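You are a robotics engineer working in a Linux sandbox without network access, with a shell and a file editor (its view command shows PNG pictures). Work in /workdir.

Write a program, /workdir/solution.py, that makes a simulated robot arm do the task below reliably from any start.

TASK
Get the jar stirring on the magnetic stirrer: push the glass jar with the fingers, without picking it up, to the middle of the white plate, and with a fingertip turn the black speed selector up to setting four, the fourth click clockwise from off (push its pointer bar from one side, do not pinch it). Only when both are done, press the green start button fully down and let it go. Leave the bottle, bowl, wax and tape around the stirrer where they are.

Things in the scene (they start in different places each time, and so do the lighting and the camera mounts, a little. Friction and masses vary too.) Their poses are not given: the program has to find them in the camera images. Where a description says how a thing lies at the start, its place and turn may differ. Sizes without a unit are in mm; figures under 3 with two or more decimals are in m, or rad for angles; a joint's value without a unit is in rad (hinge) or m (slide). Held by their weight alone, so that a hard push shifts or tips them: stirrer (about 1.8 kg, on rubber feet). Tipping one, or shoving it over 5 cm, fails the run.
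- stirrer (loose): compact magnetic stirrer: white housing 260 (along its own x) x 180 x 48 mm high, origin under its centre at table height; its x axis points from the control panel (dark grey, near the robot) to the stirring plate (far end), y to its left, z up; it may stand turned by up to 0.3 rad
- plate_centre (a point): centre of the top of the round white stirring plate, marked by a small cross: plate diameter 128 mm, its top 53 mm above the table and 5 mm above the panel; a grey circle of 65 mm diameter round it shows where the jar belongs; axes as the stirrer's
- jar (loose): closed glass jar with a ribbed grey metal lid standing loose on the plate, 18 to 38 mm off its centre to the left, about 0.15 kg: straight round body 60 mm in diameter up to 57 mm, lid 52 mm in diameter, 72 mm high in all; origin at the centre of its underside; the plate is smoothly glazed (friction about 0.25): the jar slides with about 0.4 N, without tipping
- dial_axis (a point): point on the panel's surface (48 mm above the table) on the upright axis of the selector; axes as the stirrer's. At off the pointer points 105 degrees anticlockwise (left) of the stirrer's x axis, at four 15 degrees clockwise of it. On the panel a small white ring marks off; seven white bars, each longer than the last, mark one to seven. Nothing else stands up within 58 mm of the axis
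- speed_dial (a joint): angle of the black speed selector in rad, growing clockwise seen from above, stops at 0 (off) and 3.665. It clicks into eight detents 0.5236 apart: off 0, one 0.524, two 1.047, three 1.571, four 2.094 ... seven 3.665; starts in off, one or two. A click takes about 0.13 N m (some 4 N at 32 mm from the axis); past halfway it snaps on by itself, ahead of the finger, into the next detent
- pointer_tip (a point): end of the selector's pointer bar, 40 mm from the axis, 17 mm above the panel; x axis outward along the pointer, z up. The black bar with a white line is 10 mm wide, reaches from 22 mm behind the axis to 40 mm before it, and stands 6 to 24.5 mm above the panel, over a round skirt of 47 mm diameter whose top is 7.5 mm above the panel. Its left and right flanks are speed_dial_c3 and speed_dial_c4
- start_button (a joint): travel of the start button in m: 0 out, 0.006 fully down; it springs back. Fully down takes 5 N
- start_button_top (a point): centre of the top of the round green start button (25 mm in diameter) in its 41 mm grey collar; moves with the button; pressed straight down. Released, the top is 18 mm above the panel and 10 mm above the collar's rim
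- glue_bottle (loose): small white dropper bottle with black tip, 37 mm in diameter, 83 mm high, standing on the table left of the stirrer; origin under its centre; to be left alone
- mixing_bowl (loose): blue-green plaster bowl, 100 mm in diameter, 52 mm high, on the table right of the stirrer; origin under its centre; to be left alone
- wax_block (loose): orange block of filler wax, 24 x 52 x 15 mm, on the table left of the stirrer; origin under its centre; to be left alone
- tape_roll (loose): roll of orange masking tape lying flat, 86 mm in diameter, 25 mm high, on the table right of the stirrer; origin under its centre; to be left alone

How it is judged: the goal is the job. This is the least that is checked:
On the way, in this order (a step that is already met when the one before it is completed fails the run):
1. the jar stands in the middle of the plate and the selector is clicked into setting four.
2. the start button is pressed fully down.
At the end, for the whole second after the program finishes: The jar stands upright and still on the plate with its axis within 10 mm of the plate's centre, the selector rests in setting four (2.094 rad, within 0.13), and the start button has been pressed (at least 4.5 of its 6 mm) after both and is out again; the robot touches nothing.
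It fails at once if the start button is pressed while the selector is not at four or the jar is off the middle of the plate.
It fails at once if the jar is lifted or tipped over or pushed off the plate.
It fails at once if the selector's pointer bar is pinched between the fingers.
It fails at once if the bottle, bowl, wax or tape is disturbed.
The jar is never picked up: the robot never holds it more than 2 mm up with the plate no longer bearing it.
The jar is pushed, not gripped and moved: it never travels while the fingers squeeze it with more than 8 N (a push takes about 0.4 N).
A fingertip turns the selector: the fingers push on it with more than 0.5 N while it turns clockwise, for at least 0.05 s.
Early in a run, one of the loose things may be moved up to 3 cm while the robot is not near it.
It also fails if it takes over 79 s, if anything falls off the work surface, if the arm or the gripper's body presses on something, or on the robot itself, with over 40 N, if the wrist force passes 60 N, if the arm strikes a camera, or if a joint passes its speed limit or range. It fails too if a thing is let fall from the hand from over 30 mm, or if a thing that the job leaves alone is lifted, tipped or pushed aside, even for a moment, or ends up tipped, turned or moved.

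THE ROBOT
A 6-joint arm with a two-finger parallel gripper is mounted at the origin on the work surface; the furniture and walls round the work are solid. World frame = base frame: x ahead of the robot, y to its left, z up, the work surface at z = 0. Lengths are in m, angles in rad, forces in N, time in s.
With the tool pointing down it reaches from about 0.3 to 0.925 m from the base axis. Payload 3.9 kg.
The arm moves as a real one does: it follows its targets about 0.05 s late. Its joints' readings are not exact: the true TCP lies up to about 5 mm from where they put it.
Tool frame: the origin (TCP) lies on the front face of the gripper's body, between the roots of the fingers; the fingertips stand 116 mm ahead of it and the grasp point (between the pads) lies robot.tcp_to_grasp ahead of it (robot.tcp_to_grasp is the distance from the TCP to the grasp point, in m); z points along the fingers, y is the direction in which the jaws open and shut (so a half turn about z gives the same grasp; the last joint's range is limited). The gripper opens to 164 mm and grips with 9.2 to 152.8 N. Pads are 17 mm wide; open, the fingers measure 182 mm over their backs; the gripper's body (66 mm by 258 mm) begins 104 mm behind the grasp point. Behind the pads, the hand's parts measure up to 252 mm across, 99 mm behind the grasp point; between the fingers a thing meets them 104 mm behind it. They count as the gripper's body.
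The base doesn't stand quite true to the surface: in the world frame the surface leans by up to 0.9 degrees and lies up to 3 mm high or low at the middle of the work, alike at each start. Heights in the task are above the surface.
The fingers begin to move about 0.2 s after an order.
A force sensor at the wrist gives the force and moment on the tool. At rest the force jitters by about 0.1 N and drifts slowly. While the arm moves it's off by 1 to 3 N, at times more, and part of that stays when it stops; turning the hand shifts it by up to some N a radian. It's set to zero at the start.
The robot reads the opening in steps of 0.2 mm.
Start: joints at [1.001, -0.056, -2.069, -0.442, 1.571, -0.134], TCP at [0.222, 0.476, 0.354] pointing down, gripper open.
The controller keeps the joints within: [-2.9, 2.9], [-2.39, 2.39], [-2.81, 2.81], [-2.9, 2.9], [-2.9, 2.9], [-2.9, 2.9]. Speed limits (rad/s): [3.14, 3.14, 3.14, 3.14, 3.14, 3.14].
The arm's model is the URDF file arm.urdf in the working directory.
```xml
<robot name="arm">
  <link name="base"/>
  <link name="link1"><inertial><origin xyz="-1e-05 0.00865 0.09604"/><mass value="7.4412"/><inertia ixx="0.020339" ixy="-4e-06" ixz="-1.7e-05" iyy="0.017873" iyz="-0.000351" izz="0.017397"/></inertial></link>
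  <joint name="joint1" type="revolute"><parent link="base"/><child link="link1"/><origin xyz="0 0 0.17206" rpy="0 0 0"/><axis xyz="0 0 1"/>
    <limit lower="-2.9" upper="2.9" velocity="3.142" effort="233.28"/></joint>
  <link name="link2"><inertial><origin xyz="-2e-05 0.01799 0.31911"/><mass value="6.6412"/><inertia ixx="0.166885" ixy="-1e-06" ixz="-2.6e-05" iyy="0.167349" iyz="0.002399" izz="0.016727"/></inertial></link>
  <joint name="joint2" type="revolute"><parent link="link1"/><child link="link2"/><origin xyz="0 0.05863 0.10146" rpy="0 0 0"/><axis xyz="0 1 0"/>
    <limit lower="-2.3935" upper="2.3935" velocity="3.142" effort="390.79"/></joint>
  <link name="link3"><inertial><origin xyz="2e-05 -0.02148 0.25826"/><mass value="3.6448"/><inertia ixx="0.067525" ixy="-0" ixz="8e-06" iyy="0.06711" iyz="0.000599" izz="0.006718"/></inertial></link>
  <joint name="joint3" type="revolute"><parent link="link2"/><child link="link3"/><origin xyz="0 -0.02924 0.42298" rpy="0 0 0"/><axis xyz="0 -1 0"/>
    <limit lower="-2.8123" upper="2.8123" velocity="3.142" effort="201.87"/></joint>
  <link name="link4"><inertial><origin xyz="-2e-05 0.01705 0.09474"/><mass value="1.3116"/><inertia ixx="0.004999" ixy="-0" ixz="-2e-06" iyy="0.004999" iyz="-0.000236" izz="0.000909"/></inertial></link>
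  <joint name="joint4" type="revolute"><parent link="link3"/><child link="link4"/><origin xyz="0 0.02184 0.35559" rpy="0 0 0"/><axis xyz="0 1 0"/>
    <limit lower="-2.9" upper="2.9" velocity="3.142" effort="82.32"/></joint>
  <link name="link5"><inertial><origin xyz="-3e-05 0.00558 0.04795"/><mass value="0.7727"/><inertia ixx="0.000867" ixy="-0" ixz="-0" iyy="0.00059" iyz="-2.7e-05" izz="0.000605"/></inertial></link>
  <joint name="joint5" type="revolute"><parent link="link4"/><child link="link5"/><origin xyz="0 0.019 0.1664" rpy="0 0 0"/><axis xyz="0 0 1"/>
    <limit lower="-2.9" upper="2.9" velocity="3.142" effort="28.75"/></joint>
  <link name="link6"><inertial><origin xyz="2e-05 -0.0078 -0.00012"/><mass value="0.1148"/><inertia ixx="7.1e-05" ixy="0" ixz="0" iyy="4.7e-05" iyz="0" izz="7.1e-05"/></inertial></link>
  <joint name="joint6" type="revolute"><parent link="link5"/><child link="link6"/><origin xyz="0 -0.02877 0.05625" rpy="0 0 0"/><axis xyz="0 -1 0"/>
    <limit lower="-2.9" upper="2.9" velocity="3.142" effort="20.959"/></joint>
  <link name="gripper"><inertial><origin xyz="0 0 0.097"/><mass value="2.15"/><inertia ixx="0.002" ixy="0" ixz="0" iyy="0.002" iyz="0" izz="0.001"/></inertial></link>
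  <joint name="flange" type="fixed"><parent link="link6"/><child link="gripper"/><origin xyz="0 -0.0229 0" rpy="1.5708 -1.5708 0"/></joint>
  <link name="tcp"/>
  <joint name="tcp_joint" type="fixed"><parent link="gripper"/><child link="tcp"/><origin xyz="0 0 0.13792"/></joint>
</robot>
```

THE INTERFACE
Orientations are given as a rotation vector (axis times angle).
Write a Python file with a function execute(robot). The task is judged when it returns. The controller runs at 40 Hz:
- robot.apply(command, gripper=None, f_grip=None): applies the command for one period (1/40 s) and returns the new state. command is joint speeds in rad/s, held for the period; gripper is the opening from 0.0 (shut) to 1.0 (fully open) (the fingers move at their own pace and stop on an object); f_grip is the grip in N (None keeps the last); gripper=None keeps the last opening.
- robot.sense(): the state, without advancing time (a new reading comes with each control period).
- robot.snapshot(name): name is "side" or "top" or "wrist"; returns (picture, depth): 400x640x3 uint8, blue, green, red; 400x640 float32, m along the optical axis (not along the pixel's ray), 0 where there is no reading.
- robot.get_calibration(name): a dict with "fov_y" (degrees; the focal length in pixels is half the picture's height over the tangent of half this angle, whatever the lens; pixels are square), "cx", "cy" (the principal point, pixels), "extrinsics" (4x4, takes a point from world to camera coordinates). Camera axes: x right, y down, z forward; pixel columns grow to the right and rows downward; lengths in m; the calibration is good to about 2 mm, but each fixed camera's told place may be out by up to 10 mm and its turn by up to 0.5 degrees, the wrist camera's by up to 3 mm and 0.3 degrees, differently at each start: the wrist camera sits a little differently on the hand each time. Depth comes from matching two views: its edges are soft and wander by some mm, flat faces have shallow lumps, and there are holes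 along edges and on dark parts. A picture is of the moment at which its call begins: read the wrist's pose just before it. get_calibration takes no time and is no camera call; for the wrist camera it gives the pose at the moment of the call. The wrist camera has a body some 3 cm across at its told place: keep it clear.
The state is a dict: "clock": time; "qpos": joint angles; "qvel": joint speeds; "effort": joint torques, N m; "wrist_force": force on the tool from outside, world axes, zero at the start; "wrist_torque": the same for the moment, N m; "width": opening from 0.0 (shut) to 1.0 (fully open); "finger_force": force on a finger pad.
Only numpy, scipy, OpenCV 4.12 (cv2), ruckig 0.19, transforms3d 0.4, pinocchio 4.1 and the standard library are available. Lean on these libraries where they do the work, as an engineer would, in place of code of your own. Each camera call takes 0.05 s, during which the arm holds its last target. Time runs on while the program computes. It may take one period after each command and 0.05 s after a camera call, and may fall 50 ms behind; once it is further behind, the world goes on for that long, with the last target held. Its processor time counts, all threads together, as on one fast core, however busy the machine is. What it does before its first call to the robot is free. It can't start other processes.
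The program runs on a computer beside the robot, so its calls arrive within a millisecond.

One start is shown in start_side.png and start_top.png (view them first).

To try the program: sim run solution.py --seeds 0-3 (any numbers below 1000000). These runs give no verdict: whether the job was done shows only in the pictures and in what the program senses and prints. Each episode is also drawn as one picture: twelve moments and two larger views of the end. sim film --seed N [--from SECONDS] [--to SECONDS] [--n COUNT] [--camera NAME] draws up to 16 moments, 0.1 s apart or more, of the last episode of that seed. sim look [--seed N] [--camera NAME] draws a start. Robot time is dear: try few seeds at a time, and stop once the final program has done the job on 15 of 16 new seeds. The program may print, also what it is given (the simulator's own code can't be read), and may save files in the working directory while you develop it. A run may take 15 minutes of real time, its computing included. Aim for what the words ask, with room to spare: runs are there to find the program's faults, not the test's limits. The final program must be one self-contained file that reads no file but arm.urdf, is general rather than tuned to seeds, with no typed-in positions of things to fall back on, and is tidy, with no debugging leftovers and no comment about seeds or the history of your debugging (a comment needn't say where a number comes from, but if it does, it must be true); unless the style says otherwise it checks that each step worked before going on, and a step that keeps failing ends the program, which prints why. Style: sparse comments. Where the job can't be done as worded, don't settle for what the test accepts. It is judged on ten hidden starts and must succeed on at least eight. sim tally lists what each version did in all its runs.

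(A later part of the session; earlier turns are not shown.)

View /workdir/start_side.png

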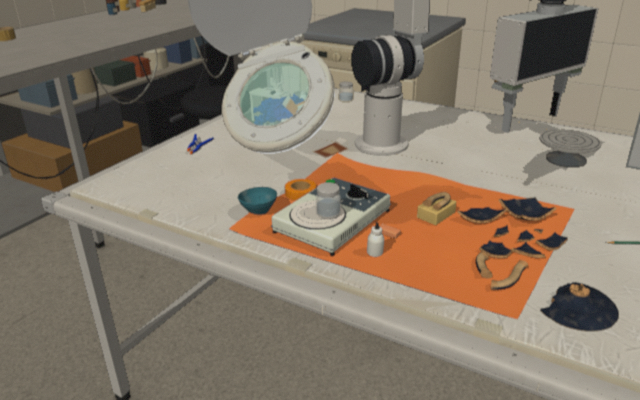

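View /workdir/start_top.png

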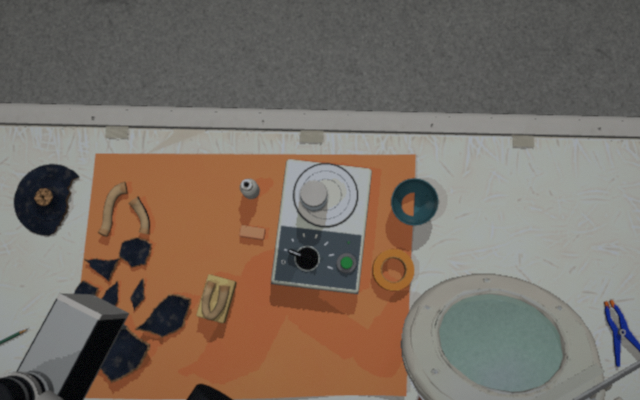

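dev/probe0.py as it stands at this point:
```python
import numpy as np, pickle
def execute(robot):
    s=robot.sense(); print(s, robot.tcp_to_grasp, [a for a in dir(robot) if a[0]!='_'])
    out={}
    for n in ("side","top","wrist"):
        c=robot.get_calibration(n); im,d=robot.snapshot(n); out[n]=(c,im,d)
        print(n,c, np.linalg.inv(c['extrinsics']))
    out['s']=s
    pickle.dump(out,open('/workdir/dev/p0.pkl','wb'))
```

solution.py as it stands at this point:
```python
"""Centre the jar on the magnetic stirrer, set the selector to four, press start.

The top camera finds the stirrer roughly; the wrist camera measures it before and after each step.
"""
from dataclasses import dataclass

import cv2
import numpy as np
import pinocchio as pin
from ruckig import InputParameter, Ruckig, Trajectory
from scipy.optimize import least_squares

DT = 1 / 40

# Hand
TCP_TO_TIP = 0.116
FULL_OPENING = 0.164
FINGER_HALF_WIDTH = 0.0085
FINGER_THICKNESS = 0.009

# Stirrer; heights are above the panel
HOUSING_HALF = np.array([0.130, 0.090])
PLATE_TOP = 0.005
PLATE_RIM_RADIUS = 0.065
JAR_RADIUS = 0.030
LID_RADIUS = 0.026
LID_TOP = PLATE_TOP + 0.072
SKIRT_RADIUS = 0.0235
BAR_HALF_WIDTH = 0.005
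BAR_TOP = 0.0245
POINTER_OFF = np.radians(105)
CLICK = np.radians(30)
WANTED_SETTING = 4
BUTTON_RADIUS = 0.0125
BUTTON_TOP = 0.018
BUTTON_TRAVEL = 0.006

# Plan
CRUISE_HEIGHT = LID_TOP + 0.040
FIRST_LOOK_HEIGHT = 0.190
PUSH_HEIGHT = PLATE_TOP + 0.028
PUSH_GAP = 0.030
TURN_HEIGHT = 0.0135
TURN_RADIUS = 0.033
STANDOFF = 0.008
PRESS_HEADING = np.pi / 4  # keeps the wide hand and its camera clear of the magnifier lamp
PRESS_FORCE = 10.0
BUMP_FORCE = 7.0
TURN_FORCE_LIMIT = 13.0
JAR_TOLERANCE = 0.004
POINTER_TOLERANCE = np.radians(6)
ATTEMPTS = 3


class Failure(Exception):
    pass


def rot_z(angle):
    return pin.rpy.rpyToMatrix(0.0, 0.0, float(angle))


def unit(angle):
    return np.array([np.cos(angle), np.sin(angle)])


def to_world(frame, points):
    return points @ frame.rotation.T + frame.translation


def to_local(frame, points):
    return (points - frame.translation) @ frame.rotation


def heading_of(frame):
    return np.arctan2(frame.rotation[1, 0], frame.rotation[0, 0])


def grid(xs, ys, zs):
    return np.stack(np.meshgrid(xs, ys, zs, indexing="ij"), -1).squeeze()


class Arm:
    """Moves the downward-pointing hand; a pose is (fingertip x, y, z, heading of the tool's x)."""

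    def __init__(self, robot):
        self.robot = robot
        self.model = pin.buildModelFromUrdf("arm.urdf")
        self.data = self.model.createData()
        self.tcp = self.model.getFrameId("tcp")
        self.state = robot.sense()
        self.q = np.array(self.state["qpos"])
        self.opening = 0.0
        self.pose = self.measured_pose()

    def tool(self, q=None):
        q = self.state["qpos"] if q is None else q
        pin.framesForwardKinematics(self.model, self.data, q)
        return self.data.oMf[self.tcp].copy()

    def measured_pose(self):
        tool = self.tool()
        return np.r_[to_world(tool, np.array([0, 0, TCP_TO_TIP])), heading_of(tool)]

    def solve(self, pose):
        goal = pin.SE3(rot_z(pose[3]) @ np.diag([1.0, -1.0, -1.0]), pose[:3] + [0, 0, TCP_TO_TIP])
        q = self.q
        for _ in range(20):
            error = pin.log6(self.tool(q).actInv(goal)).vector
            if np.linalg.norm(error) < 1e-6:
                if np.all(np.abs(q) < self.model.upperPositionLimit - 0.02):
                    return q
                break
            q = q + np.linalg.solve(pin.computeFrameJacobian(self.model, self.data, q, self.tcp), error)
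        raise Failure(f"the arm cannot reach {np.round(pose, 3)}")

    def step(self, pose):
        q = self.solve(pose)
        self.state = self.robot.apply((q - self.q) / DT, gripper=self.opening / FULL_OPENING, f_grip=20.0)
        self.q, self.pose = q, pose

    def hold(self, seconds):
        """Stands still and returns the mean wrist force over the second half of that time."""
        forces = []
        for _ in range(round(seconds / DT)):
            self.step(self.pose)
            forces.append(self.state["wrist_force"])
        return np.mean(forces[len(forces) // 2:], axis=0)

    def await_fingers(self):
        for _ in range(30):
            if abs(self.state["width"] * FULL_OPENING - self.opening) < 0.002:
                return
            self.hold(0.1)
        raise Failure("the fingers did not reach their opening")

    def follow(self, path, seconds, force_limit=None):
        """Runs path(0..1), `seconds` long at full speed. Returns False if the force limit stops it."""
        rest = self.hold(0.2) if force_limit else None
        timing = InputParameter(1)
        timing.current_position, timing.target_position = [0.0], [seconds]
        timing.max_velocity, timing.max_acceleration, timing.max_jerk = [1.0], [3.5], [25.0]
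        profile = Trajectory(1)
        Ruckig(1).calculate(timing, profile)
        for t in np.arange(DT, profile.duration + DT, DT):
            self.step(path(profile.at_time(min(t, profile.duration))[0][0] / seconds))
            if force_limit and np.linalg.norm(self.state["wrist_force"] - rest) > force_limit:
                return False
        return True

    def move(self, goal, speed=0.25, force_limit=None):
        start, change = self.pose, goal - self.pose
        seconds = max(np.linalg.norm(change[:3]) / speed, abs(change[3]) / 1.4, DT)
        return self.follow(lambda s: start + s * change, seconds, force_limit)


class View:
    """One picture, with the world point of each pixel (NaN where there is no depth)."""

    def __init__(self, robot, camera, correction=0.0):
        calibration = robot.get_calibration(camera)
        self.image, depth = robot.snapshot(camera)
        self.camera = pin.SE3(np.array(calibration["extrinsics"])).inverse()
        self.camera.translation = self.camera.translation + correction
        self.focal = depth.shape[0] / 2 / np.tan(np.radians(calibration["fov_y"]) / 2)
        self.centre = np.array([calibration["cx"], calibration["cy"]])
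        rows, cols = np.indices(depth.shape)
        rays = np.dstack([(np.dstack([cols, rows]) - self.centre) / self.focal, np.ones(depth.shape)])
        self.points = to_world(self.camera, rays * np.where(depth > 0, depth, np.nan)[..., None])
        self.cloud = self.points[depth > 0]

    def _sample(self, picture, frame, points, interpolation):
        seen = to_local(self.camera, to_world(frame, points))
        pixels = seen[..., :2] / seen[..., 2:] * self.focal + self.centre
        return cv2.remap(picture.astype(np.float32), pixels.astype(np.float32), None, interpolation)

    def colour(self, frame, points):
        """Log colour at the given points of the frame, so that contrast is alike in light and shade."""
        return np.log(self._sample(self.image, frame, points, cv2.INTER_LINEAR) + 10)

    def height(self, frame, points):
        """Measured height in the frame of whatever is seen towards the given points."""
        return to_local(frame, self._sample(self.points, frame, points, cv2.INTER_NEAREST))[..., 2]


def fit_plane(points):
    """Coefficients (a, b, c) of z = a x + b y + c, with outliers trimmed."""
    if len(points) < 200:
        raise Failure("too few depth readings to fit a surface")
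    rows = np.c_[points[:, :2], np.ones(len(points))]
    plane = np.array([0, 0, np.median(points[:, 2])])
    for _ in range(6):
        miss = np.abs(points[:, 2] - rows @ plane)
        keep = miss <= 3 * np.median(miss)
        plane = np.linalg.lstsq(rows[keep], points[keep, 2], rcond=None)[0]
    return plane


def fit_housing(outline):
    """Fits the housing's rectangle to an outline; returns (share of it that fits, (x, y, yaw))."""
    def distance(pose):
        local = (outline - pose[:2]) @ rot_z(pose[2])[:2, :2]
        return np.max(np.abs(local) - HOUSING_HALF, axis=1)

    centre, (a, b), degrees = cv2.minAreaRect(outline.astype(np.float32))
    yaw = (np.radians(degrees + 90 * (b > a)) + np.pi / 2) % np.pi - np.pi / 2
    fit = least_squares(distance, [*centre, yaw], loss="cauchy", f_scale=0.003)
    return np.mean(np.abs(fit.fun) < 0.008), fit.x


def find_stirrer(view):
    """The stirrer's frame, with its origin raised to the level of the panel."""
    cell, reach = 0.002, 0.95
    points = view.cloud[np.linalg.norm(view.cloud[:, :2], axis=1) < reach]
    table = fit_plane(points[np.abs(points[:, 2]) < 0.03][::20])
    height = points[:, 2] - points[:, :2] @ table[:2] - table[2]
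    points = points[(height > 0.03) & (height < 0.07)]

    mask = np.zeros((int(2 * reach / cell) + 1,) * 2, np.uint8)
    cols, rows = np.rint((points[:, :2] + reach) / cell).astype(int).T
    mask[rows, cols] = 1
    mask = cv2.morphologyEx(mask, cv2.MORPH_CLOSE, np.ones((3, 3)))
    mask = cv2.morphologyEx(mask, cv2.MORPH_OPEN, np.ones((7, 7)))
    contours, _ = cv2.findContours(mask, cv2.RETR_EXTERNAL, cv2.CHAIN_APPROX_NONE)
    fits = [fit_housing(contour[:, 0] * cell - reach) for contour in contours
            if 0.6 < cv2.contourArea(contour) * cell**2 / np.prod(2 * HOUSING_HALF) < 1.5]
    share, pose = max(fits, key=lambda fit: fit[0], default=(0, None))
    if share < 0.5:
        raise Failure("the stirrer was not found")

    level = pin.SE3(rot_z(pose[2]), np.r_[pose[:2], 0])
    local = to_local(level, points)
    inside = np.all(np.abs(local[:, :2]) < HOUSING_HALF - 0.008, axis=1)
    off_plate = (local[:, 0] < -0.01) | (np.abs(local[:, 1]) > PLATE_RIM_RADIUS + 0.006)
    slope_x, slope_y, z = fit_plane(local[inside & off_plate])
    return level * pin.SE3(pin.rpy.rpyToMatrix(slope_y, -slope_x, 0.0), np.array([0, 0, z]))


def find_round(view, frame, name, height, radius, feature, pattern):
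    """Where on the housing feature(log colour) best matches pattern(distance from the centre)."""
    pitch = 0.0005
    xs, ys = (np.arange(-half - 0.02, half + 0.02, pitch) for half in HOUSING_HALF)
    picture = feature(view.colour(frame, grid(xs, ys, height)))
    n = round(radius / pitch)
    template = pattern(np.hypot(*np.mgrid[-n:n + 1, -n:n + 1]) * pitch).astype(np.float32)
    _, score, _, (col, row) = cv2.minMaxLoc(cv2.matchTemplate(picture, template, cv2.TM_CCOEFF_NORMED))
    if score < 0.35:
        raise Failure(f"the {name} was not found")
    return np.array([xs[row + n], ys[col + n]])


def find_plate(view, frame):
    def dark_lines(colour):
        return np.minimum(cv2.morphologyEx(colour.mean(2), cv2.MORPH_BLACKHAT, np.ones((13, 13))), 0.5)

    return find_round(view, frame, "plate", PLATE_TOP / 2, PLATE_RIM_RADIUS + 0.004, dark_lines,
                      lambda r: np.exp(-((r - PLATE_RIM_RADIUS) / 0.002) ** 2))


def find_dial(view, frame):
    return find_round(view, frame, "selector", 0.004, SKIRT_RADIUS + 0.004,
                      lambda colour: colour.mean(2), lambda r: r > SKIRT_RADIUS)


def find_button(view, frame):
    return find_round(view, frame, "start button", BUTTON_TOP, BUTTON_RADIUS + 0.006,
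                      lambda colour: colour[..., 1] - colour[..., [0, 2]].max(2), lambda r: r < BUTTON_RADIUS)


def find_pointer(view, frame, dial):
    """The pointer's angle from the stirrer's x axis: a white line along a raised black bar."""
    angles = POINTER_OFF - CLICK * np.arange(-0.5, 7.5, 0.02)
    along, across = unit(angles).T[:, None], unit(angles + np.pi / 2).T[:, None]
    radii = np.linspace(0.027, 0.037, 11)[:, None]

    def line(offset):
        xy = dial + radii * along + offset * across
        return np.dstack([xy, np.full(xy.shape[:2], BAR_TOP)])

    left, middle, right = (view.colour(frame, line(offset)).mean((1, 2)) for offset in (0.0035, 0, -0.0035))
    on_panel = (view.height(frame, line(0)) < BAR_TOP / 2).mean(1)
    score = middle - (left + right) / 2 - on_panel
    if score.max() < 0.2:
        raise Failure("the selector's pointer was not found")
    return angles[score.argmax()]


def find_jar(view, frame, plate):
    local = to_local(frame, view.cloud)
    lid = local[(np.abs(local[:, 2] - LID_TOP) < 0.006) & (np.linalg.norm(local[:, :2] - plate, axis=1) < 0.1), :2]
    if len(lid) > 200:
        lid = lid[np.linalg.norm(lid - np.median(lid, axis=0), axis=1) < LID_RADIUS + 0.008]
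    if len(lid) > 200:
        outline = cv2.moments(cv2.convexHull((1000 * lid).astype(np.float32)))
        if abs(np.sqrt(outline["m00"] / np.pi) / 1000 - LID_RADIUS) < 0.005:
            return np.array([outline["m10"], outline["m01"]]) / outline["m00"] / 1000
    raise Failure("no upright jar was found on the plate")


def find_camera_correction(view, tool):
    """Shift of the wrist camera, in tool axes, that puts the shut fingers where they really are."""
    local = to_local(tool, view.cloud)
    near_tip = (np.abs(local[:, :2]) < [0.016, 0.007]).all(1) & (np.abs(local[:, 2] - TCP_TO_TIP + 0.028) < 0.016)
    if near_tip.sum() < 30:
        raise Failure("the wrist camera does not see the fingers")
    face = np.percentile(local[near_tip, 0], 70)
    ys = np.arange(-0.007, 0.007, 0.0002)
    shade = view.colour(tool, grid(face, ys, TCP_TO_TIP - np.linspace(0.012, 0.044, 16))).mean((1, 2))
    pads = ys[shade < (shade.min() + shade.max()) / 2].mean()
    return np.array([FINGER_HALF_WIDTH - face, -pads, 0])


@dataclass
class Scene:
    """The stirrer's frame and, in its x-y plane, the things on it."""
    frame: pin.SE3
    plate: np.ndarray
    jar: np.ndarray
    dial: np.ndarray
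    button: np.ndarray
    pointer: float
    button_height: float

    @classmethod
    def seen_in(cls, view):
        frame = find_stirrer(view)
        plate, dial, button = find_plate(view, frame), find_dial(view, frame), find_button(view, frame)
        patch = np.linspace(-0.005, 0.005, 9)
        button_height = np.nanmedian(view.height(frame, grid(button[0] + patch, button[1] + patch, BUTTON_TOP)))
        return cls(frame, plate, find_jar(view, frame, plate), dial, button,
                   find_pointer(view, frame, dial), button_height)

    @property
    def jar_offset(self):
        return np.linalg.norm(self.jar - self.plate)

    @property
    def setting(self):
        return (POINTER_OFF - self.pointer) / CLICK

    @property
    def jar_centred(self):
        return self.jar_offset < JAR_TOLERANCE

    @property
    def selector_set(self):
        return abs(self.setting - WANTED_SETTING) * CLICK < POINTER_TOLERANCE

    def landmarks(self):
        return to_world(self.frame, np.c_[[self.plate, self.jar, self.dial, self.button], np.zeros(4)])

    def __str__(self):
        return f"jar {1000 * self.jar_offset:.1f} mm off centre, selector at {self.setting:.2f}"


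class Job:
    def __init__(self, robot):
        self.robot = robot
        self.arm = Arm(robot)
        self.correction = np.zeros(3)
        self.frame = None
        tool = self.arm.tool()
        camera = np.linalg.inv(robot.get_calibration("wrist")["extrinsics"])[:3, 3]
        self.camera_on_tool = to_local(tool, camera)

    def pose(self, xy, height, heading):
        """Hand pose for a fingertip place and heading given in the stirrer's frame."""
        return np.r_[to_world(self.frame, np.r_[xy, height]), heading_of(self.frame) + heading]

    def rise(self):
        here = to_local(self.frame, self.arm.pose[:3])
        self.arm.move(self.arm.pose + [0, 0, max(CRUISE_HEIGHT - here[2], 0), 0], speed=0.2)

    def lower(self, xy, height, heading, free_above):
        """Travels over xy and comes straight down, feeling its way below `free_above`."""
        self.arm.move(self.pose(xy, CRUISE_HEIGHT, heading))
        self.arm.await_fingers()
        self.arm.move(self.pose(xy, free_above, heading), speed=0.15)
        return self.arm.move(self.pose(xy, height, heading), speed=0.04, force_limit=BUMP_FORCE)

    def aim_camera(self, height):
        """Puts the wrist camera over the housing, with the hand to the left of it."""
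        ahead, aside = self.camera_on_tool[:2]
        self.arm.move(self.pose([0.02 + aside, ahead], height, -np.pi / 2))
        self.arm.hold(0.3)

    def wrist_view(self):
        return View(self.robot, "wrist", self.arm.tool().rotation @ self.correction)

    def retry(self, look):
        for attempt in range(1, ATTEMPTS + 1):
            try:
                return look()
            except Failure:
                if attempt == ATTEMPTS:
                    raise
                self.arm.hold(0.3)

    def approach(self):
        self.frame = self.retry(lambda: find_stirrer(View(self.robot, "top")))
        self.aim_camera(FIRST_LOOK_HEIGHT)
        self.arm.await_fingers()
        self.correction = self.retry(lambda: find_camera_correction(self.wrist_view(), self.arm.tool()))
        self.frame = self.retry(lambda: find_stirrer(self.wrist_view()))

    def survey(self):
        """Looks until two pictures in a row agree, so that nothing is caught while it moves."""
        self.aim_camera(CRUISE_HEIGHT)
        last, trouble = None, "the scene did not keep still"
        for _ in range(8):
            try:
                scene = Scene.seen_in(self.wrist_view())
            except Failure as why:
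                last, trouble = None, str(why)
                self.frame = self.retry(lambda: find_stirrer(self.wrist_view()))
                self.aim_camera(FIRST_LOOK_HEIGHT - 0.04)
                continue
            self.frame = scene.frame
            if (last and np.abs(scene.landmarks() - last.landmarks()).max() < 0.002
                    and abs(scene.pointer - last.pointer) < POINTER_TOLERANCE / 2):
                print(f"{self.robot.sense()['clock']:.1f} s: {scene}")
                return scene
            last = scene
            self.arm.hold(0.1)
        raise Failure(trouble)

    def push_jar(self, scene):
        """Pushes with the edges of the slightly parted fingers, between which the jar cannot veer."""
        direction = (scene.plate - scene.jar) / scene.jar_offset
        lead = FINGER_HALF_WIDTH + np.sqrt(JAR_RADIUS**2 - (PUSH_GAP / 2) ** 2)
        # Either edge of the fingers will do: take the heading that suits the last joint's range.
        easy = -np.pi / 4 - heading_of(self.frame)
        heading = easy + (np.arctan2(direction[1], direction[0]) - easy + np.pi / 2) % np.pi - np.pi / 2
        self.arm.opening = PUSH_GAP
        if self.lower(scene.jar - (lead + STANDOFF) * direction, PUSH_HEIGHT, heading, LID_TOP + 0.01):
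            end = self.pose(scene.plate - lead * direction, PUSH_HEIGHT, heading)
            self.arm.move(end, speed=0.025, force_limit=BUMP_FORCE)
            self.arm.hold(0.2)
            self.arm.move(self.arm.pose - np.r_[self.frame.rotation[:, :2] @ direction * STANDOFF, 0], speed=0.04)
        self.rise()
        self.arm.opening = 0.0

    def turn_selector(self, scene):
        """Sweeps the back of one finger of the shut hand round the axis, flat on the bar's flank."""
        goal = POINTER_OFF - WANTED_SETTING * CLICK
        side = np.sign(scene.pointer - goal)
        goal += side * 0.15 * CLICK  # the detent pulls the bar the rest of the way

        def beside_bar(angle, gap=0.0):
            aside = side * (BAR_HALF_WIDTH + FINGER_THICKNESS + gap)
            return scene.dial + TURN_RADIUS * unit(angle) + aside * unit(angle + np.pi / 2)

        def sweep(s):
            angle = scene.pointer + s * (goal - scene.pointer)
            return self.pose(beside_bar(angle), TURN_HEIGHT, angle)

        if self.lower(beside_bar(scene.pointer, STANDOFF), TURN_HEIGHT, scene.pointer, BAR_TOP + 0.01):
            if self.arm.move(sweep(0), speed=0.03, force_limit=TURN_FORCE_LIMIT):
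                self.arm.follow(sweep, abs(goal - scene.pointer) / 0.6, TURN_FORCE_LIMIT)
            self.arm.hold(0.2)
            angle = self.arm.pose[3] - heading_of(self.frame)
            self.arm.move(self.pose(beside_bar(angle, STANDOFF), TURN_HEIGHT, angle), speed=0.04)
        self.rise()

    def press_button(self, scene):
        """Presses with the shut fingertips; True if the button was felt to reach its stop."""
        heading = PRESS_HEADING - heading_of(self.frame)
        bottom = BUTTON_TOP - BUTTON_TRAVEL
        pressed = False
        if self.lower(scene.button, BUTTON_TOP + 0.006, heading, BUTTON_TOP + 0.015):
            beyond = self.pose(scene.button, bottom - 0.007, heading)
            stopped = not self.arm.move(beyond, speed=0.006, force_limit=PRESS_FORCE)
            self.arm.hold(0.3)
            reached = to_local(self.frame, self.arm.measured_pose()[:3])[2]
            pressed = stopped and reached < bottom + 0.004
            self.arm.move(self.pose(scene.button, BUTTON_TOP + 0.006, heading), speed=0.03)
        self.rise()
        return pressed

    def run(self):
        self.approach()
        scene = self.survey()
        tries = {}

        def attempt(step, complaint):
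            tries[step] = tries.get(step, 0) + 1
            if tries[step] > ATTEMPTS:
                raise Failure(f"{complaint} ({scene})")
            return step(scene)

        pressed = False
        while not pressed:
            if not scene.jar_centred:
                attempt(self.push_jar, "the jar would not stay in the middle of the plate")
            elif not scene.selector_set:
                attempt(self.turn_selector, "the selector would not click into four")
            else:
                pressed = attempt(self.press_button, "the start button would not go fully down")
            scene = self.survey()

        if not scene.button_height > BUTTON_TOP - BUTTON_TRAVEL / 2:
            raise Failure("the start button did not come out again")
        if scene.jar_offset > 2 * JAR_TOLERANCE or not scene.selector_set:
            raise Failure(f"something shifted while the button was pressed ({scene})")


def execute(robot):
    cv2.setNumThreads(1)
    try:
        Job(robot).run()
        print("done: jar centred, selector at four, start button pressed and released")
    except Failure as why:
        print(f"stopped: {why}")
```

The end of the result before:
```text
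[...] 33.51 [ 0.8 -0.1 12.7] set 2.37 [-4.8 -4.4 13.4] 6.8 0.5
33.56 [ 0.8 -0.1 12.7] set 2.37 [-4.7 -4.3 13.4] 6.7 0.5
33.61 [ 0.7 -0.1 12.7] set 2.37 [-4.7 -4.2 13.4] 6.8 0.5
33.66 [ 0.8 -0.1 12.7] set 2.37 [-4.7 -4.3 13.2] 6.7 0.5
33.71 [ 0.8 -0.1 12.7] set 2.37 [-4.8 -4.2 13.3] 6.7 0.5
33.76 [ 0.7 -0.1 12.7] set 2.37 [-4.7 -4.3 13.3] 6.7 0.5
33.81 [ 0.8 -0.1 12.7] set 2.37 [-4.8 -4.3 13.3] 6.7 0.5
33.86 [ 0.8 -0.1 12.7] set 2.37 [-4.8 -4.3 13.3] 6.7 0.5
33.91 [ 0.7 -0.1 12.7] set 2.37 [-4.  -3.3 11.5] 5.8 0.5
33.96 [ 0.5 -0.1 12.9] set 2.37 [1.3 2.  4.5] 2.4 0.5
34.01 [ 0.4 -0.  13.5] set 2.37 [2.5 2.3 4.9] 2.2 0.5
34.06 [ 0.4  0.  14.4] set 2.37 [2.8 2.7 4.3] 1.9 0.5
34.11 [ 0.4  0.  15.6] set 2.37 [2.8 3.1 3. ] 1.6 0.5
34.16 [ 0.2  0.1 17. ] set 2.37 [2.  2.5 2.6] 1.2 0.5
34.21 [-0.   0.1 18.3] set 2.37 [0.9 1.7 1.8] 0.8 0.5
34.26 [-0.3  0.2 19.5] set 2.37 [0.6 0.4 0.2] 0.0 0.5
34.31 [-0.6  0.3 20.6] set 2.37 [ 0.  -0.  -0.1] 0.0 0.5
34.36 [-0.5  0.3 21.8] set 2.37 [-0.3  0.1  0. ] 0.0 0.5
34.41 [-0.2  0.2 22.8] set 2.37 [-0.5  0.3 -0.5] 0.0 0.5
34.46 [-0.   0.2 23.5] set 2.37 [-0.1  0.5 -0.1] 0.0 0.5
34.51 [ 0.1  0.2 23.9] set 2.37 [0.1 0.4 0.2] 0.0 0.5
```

```bash
cd /workdir; python3 - <<'E'
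s=open('solution.py').read()
s=s.replace('''        self.opening = 0.0
        self.pose = self.measured_pose()
''','''        self.opening = 0.0
        tool = self.tool()
        self.pose = np.r_[to_world(tool, np.array([0, 0, TCP_TO_TIP])), heading_of(tool)]
''')
s=s.replace('''    def measured_pose(self):
        tool = self.tool()
        return np.r_[to_world(tool, np.array([0, 0, TCP_TO_TIP])), heading_of(tool)]

''','')
s=s.replace('''    def move(self, goal,''','''    def press(self, depth, force, speed=0.006):
        """Presses down by up to `depth`; returns the travel from first touch until `force` is met, else 0."""
        rest, touched_at = self.hold(0.2), None
        for _ in range(round(depth / speed / DT)):
            self.step(self.pose - [0, 0, speed * DT, 0])
            if self.state["finger_force"] < TOUCH_FORCE:
                touched_at = None
            elif touched_at is None:
                touched_at = self.tool().translation[2]
            if np.linalg.norm(self.state["wrist_force"] - rest) > force:
                self.hold(0.3)
                return 0.0 if touched_at is None else touched_at - self.tool().translation[2]
        return 0.0

    def move(self, goal,''')
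s=s.replace("PRESS_FORCE = 10.0\n","TOUCH_FORCE = 0.4\nPRESS_FORCE = 10.0\n")
a=s.index("        bottom = BUTTON_TOP - BUTTON_TRAVEL\n");b=s.index("    def run(self)")
s=s[:a]+'''        above = BUTTON_TOP + STANDOFF
        travel = 0.0
        if self.lower(scene.button, above, heading, above + 0.01):
            travel = self.arm.press(2 * STANDOFF + BUTTON_TRAVEL, PRESS_FORCE)
            self.arm.move(self.pose(scene.button, above, heading), speed=0.03)
        self.rise()
        print(f"start button pressed by {1000 * travel:.1f} mm")
        return travel > 0.85 * BUTTON_TRAVEL

'''+s[b:]
open('solution.py','w').write(s)
E
cat > dev/clear.py <<'E'
import sys,pickle,itertools;sys.path.insert(0,'.');sys.path.insert(0,'dev')
import solution as S, numpy as np, pinocchio as pin, base, io, contextlib
o=pickle.load(open('dev/p0.pkl','rb'));L=[]
for n in('top','side'):
    c,im,d=o[n];W=base.cloud(c,d)[d>0];L.append(W[(W[:,2]>.13)&(W[:,1]<-.02)&(W[:,0]>.17)&(W[:,0]<.5)&(W[:,1]>-.45)][::12])
L=np.vstack(L)
class R:
    def __init__(s):s.q=o['s']['qpos'].copy();s.w=1;s.qs=[];s.v=0
    def sense(s):return dict(qpos=s.q,width=s.w,wrist_force=np.zeros(3),finger_force=0,clock=0)
    def get_calibration(s,n):return o[n][0]
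    def apply(s,v,gripper,f_grip):s.q=s.q+v/40;s.w=gripper;s.qs.append(s.q);s.v=max(s.v,abs(v).max());return s.sense()
for x,y,t in itertools.product((.47,.58),(.08,.2),(-.3,.3)):
    r=R();j=S.Job(r);j.frame=pin.SE3(S.rot_z(t),np.array([x,y,.048]));j.aim_camera(.19);j.aim_camera(S.CRUISE_HEIGHT);res=[]
    for name,bs in(('push_jar',(30,50,135,150)),('turn_selector',(90,)),('press_button',(90,))):
        i=len(r.qs)
        for b in bs:
            p=np.array([.062,0]);sc=S.Scene(j.frame,p,p+.038*S.unit(np.radians(b)),np.array([-.072,.022]),np.array([-.072,-.058]),S.POINTER_OFF,.018)
            with contextlib.redirect_stdout(io.StringIO()):getattr(j,name)(sc)
            j.aim_camera(S.CRUISE_HEIGHT)
        m=9
        for q in r.qs[i::4]:
            P=S.to_local(j.arm.tool(q),L)
            m=min(m,np.linalg.norm(np.maximum(abs(P-[0,0,-.065])-[.033,.129,.073],0),axis=1).min(),np.linalg.norm(P-j.camera_on_tool,axis=1).min()-.025)
        res.append(round(m*1e3))
    print(x,y,t,res,'max|q|',abs(np.array(r.qs)).max(0).round(2),'v %.2f'%r.v)
E
python3 dev/clear.py
```

```text
0.47 0.08 -0.3 [101, 83, 76] max|q| [1.   0.4  2.71 1.24 1.57 2.01] v 1.55
0.47 0.08 0.3 [85, 47, 70] max|q| [1.   0.38 2.74 1.22 1.57 2.46] v 1.68
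0.47 0.2 -0.3 [187, 189, 161] max|q| [1.   0.44 2.63 1.22 1.57 2.22] v 1.52
0.47 0.2 0.3 [187, 165, 155] max|q| [1.   0.45 2.62 1.2  1.57 2.65] v 1.63
0.58 0.08 -0.3 [179, 150, 154] max|q| [1.   0.58 2.42 1.13 1.57 1.99] v 1.53
0.58 0.08 0.3 [169, 75, 148] max|q| [1.   0.57 2.46 1.11 1.57 2.44] v 1.62
0.58 0.2 -0.3 [260, 240, 236] max|q| [1.   0.63 2.35 1.1  1.57 2.16] v 1.51
0.58 0.2 0.3 [245, 184, 232] max|q| [1.   0.63 2.36 1.08 1.57 2.6 ] v 1.59
```

```bash
cd /workdir; sed -i 's/itertools.product((.47,.58),(.08,.2),(-.3,.3))/itertools.product((.455,.44),(.12,.07),(-.3,0,.3))/' dev/clear.py; python3 dev/clear.py 2>&1 | tail -14
cat solution.py dev/tail.py > dev/fault.py; cat >> dev/fault.py <<'E'

import dataclasses
_push,_turn,_seen=Job.push_jar,Job.turn_selector,Scene.seen_in.__func__
_n={'p':0,'t':0,'s':0}
def _p(self,scene):
    _n['p']+=1
    if _n['p']==1: scene=dataclasses.replace(scene,plate=scene.plate+[.012,-.012])
    return _push(self,scene)
def _t(self,scene):
    global WANTED_SETTING
    _n['t']+=1
    if _n['t']==1: WANTED_SETTING=5
    _turn(self,scene); WANTED_SETTING=4
def _s(cls,view):
    _n['s']+=1
    if _n['s']==1: raise Failure('injected')
    return _seen(cls,view)
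Job.push_jar,Job.turn_selector,Scene.seen_in=_p,_t,classmethod(_s)
E
sim run dev/fault.py --seeds 3
```

```text
  File "/workdir/solution.py", line 391, in lower
    return self.arm.move(self.pose(xy, height, heading), speed=0.04, force_limit=BUMP_FORCE)
           ~~~~~~~~~~~~~^^^^^^^^^^^^^^^^^^^^^^^^^^^^^^^^^^^^^^^^^^^^^^^^^^^^^^^^^^^^^^^^^^^^
  File "/workdir/solution.py", line 166, in move
    return self.follow(lambda s: start + s * change, seconds, force_limit)
           ~~~~~~~~~~~^^^^^^^^^^^^^^^^^^^^^^^^^^^^^^^^^^^^^^^^^^^^^^^^^^^^
  File "/workdir/solution.py", line 144, in follow
    self.step(path(profile.at_time(min(t, profile.duration))[0][0] / seconds))
    ~~~~~~~~~^^^^^^^^^^^^^^^^^^^^^^^^^^^^^^^^^^^^^^^^^^^^^^^^^^^^^^^^^^^^^^^^^
  File "/workdir/solution.py", line 116, in step
    q = self.solve(pose)
  File "/workdir/solution.py", line 113, in solve
    raise Failure(f"the arm cannot reach {np.round(pose, 3)}")
solution.Failure: the arm cannot reach [0.329 0.086 0.071 2.133]
seed 3: ran (58.92 s, 1.97 s of it while the program computed)
  peaks (forces smoothed over 0.04 s; joint_speed as a share of its limit): {'wrist_N': 15.88, 'joint_speed': 0.57}
  printed:
    5.5 s: jar 30.1 mm off centre, selector at 2.04
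    15.3 s: jar 14.6 mm off centre, selector at 2.06
    23.9 s: jar 1.1 mm off centre, selector at 2.04
    35.8 s: jar 1.6 mm off centre, selector at 5.00
    45.3 s: jar 1.6 mm off centre, selector at 4.04
    start button pressed by 6.2 mm
    57.5 s: jar 1.6 mm off centre, selector at 4.02
    done: jar centred, selector at four, start button pressed and released
    log 11960
seed 3 drawn, picture: /workdir/pics/film_6_3.png
1 run
```

```bash
cd /workdir; for s in $(seq 9 48); do sim look --seed $s --camera top >/dev/null; done; cat > dev/rng.py <<'E'
import sys,pickle;sys.path.insert(0,'.')
import numpy as np,cv2
out,_=pickle.load(open('dev/p1_5448.pkl','rb'));o=out[0];c=o['c'];f=200/np.tan(np.radians(c['fov_y'])/2);E=np.linalg.inv(c['extrinsics'])
sift=cv2.SIFT_create(contrastThreshold=.01);m=np.full((400,640),255,'u1');m[120:290,190:460]=0;m[240:,400:]=0;m[:80]=0;m[280:,:140]=0
g=lambda im:cv2.cvtColor(im,cv2.COLOR_BGR2GRAY)
k0,d0=sift.detectAndCompute(g(o['im']),m)
def btn(im):
    a=np.log(im+10.);s=cv2.blur(a[...,1]-a[...,[0,2]].max(2),(7,7));return np.array(cv2.minMaxLoc(s)[3],float)
def w(p):
    r=E[:3,:3]@[(p[0]-c['cx'])/f,(p[1]-c['cy'])/f,1];return (E[:3,3]+r*(.066-E[2,3])/r[2])[:2]
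off=np.array([.4745,.099])-w(btn(o['im']));R=[]
for s in range(1,49):
    im=cv2.imread(f'pics/look_{s}.png');k,d=sift.detectAndCompute(g(im),None)
    M=[a for a,b in cv2.BFMatcher().knnMatch(d0,d,2) if a.distance<.75*b.distance]
    A,i=cv2.estimateAffinePartial2D(np.float32([k[a.trainIdx].pt for a in M]),np.float32([k0[a.queryIdx].pt for a in M]),ransacReprojThreshold=2)
    b=btn(im);gr=cv2.blur(g(im),(15,15)).astype(float);v,u=np.mgrid[:400,:640];gr[(abs(u-b[0]+39)>8)|(abs(v-b[1])>16)]=999
    dl=np.array(cv2.minMaxLoc(gr)[2],float)
    B=w(A@[*b,1])+off;D=w(A@[*dl,1])+off;R.append([s,i.sum(),*B,*D,np.hypot(*D)])
np.set_printoptions(precision=3,suppress=True);R=np.array(R);print(R[np.argsort(R[:,-1])][:12]);print(R.min(0),R.max(0))
E
python3 dev/rng.py
```

```text
[[ 48.    124.      0.416   0.031   0.408   0.113   0.424]
 [ 37.     82.      0.416   0.042   0.408   0.121   0.425]
 [ 42.     48.      0.431   0.002   0.422   0.08    0.43 ]
 [ 13.    137.      0.448  -0.001   0.426   0.075   0.432]
 [  3.    167.      0.42    0.049   0.415   0.128   0.434]
 [ 35.    190.      0.452  -0.013   0.432   0.065   0.437]
 [ 30.    142.      0.427   0.028   0.424   0.105   0.437]
 [ 24.     79.      0.411   0.084   0.413   0.164   0.445]
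 [ 20.     98.      0.454  -0.047   0.446   0.035   0.447]
 [ 33.     70.      0.446   0.038   0.435   0.115   0.45 ]
 [ 44.    162.      0.437   0.041   0.44    0.119   0.456]
 [ 10.    223.      0.437   0.055   0.437   0.132   0.456]]
[ 1.    45.     0.411 -0.047  0.408  0.035  0.424] [ 48.    790.      0.505   0.17    0.496   0.249   0.533]
```

```bash
cd /workdir; sed -i 's/upperPositionLimit - 0.02/upperPositionLimit - 0.01/' solution.py; sed -i 's/itertools.product((.455,.44),(.12,.07),(-.3,0,.3))/itertools.product((.48,.51),(.04,.0,-.02),(-.3,0,.3))/' dev/clear.py; python3 dev/clear.py 2>&1 | tail -20
python3 -c "
import cv2,numpy as np
a=[cv2.imread(f'pics/look_{i}.png') for i in (20,35,42,48)]
cv2.imwrite('dev/v.png',np.vstack([np.hstack(a[i:i+2]) for i in range(0,4,2)]))"
```

View /workdir/dev/v.png

```text
0.48 0.04 -0.3 [82, 53, 55] max|q| [1.   0.41 2.69 1.24 1.57 1.94] v 1.56
0.48 0.04 0 [69, 47, 48] max|q| [1.   0.4  2.69 1.23 1.57 2.32] v 1.62
0.48 0.04 0.3 [69, 6, 49] max|q| [1.   0.38 2.73 1.21 1.57 2.4 ] v 1.68
0.48 0.0 -0.3 [55, 26, 28] max|q| [1.   0.4  2.69 1.24 1.57 1.86] v 1.57
0.48 0.0 0 [47, 31, 21] max|q| [1.   0.4  2.71 1.22 1.57 2.25] v 1.63
0.48 0.0 0.3 [53, 0, 22] max|q| [1.   0.38 2.74 1.2  1.57 2.33] v 1.68
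0.48 -0.02 -0.3 [44, 17, 15] max|q| [1.   0.41 2.68 1.24 1.57 1.83] v 1.58
0.48 -0.02 0 [41, 12, 8] max|q| [1.   0.4  2.72 1.22 1.57 2.22] v 1.63
0.48 -0.02 0.3 [44, 0, 10] max|q| [1.   0.38 2.74 1.2  1.57 2.34] v 1.68
0.51 0.04 -0.3 [103, 72, 76] max|q| [1.   0.46 2.61 1.21 1.57 1.93] v 1.55
0.51 0.04 0 [92, 68, 69] max|q| [1.   0.45 2.62 1.2  1.57 2.32] v 1.61
0.51 0.04 0.3 [92, 12, 70] max|q| [1.   0.43 2.66 1.18 1.57 2.39] v 1.66
0.51 0.0 -0.3 [79, 48, 48] max|q| [1.   0.46 2.61 1.21 1.57 1.86] v 1.56
0.51 0.0 0 [71, 28, 41] max|q| [1.   0.45 2.64 1.19 1.57 2.26] v 1.61
0.51 0.0 0.3 [75, 0, 42] max|q| [1.   0.42 2.67 1.18 1.57 2.33] v 1.66
0.51 -0.02 -0.3 [67, 43, 34] max|q| [1.   0.46 2.61 1.21 1.57 1.83] v 1.56
0.51 -0.02 0 [65, 8, 28] max|q| [1.   0.45 2.64 1.19 1.57 2.22] v 1.62
0.51 -0.02 0.3 [68, 0, 29] max|q| [1.   0.42 2.67 1.18 1.57 2.32] v 1.66
```

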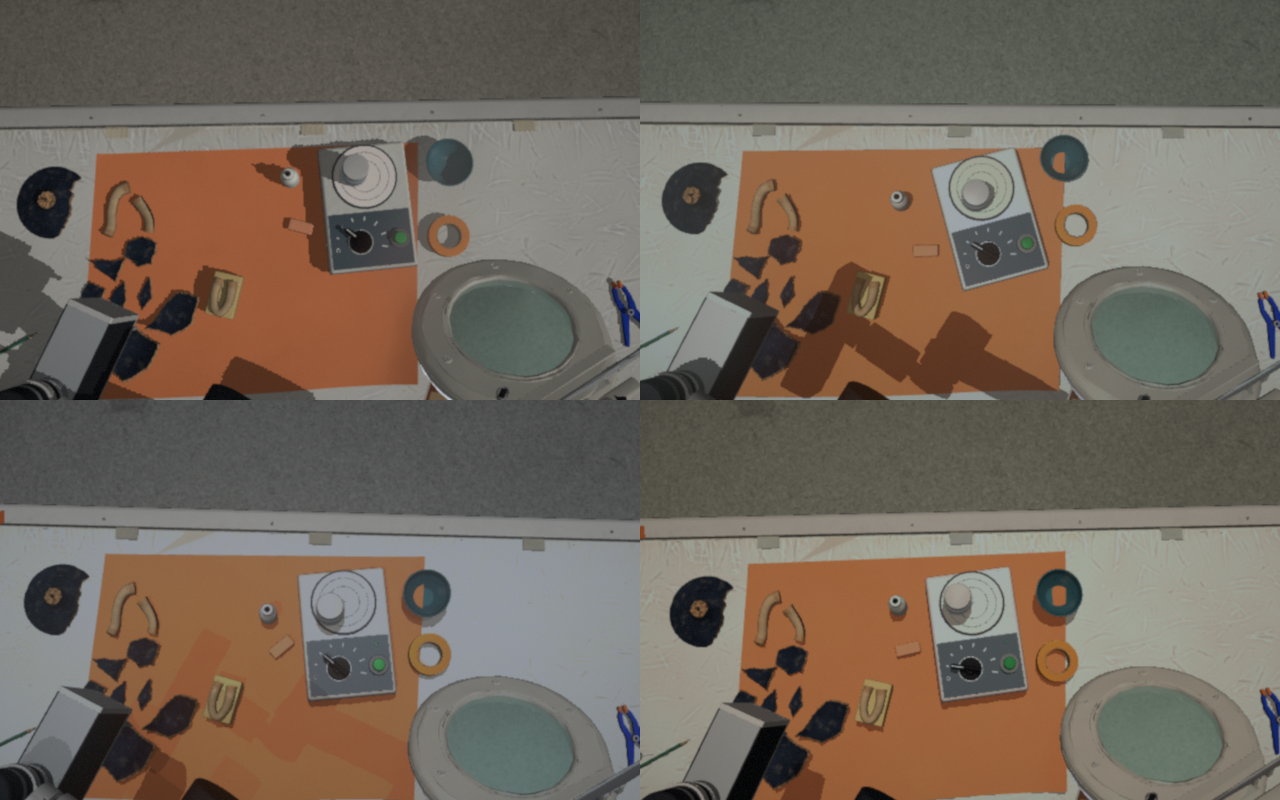

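```bash
cd /workdir; python3 - <<'E'
s=open('solution.py').read()
a=s.index("    def turn_selector");b=s.index("    def press_button")
s=s[:a]+'''    def turn_selector(self, scene):
        """Carries the shut fingertips round the axis, so that the leading one pushes the bar's flank."""
        heading = PANEL_HEADING - heading_of(self.frame)
        goal = POINTER_OFF - WANTED_SETTING * CLICK
        side = np.sign(scene.pointer - goal)
        goal += side * 0.15 * CLICK  # the detent pulls the bar the rest of the way

        def beside_bar(angle, gap=0.0):
            finger = np.abs(unit(angle - heading)) @ [FINGER_THICKNESS, FINGER_HALF_WIDTH]
            aside = side * (BAR_HALF_WIDTH + finger + gap)
            return scene.dial + TURN_RADIUS * unit(angle) + aside * unit(angle + np.pi / 2)

        def sweep(s):
            return self.pose(beside_bar(scene.pointer + s * (goal - scene.pointer)), TURN_HEIGHT, heading)

        if self.lower(beside_bar(scene.pointer, STANDOFF), TURN_HEIGHT, heading, BAR_TOP + 0.01):
            if self.arm.move(sweep(0), speed=0.03, force_limit=TURN_FORCE_LIMIT):
                self.arm.follow(sweep, abs(goal - scene.pointer) / 0.6, TURN_FORCE_LIMIT)
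            self.arm.hold(0.2)
            radial = to_local(self.frame, self.arm.pose[:3])[:2] - scene.dial
            self.back_off(side * unit(np.arctan2(radial[1], radial[0]) + np.pi / 2))
        self.rise()

'''+s[b:]
s=s.replace("            self.arm.move(self.arm.pose - np.r_[self.frame.rotation[:, :2] @ direction * STANDOFF, 0], speed=0.04)\n","            self.back_off(-direction)\n")
s=s.replace('''    def lower(self''','''    def back_off(self, direction):
        self.arm.move(self.arm.pose + np.r_[self.frame.rotation[:, :2] @ direction * STANDOFF, 0], speed=0.04)

    def lower(self''')
s=s.replace("PRESS_HEADING","PANEL_HEADING").replace("TURN_RADIUS = 0.033","TURN_RADIUS = 0.032")
open('solution.py','w').write(s)
E
python3 dev/clear.py 2>&1 | tail -20; cat solution.py dev/tail.py > dev/logged.py; sim run dev/logged.py --seeds 20,5
```

```text
0.48 0.04 -0.3 [82, 121, 55] max|q| [1.   0.41 2.69 1.24 1.57 1.94] v 1.56
0.48 0.04 0 [69, 100, 48] max|q| [1.   0.4  2.7  1.23 1.57 2.32] v 1.62
0.48 0.04 0.3 [69, 73, 49] max|q| [1.   0.38 2.73 1.21 1.57 2.4 ] v 1.68
0.48 0.0 -0.3 [55, 104, 28] max|q| [1.   0.4  2.69 1.24 1.57 1.86] v 1.57
0.48 0.0 0 [47, 73, 21] max|q| [1.   0.4  2.72 1.22 1.57 2.25] v 1.63
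0.48 0.0 0.3 [53, 46, 22] max|q| [1.   0.38 2.74 1.2  1.57 2.33] v 1.68
0.48 -0.02 -0.3 [44, 91, 15] max|q| [1.   0.41 2.68 1.24 1.57 1.83] v 1.58
0.48 -0.02 0 [41, 59, 8] max|q| [1.   0.4  2.72 1.22 1.57 2.22] v 1.63
0.48 -0.02 0.3 [44, 32, 10] max|q| [1.   0.38 2.74 1.2  1.57 2.3 ] v 1.68
0.51 0.04 -0.3 [103, 138, 76] max|q| [1.   0.46 2.61 1.21 1.57 1.93] v 1.55
0.51 0.04 0 [92, 121, 69] max|q| [1.   0.45 2.63 1.2  1.57 2.32] v 1.61
0.51 0.04 0.3 [92, 93, 70] max|q| [1.   0.43 2.66 1.18 1.57 2.39] v 1.66
0.51 0.0 -0.3 [79, 123, 48] max|q| [1.   0.46 2.61 1.21 1.57 1.86] v 1.56
0.51 0.0 0 [71, 93, 41] max|q| [1.   0.45 2.64 1.19 1.57 2.26] v 1.61
0.51 0.0 0.3 [75, 66, 42] max|q| [1.   0.42 2.67 1.18 1.57 2.33] v 1.66
0.51 -0.02 -0.3 [67, 112, 34] max|q| [1.   0.46 2.61 1.21 1.57 1.83] v 1.56
0.51 -0.02 0 [65, 79, 28] max|q| [1.   0.45 2.65 1.19 1.57 2.22] v 1.62
0.51 -0.02 0.3 [68, 53, 29] max|q| [1.   0.42 2.67 1.18 1.57 2.3 ] v 1.66
seed 20: ran (38.63 s, 1.27 s of it while the program computed)
  peaks (forces smoothed over 0.04 s; joint_speed as a share of its limit): {'wrist_N': 12.2, 'joint_speed': 0.52}
  printed:
    4.7 s: jar 22.3 mm off centre, selector at 2.02
    13.0 s: jar 1.7 mm off centre, selector at 2.02
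    25.1 s: jar 1.8 mm off centre, selector at 4.00
    start button pressed by 6.1 mm
    37.3 s: jar 1.8 mm off centre, selector at 4.02
    done: jar centred, selector at four, start button pressed and released
    log 9984
seed 5: ran (39.51 s, 0.91 s of it while the program computed)
  peaks (forces smoothed over 0.04 s; joint_speed as a share of its limit): {'wrist_N': 17.2, 'joint_speed': 0.52}
  printed:
    4.3 s: jar 33.1 mm off centre, selector at 0.04
    13.6 s: jar 1.8 mm off centre, selector at 0.04
    27.1 s: jar 2.2 mm off centre, selector at 4.00
    start button pressed by 6.3 mm
    38.2 s: jar 2.2 mm off centre, selector at 3.98
    done: jar centred, selector at four, start button pressed and released
    log 12481
seed 5 drawn, picture: /workdir/pics/film_8_5.png
seed 20 drawn, picture: /workdir/pics/film_8_20.png
2 run
```

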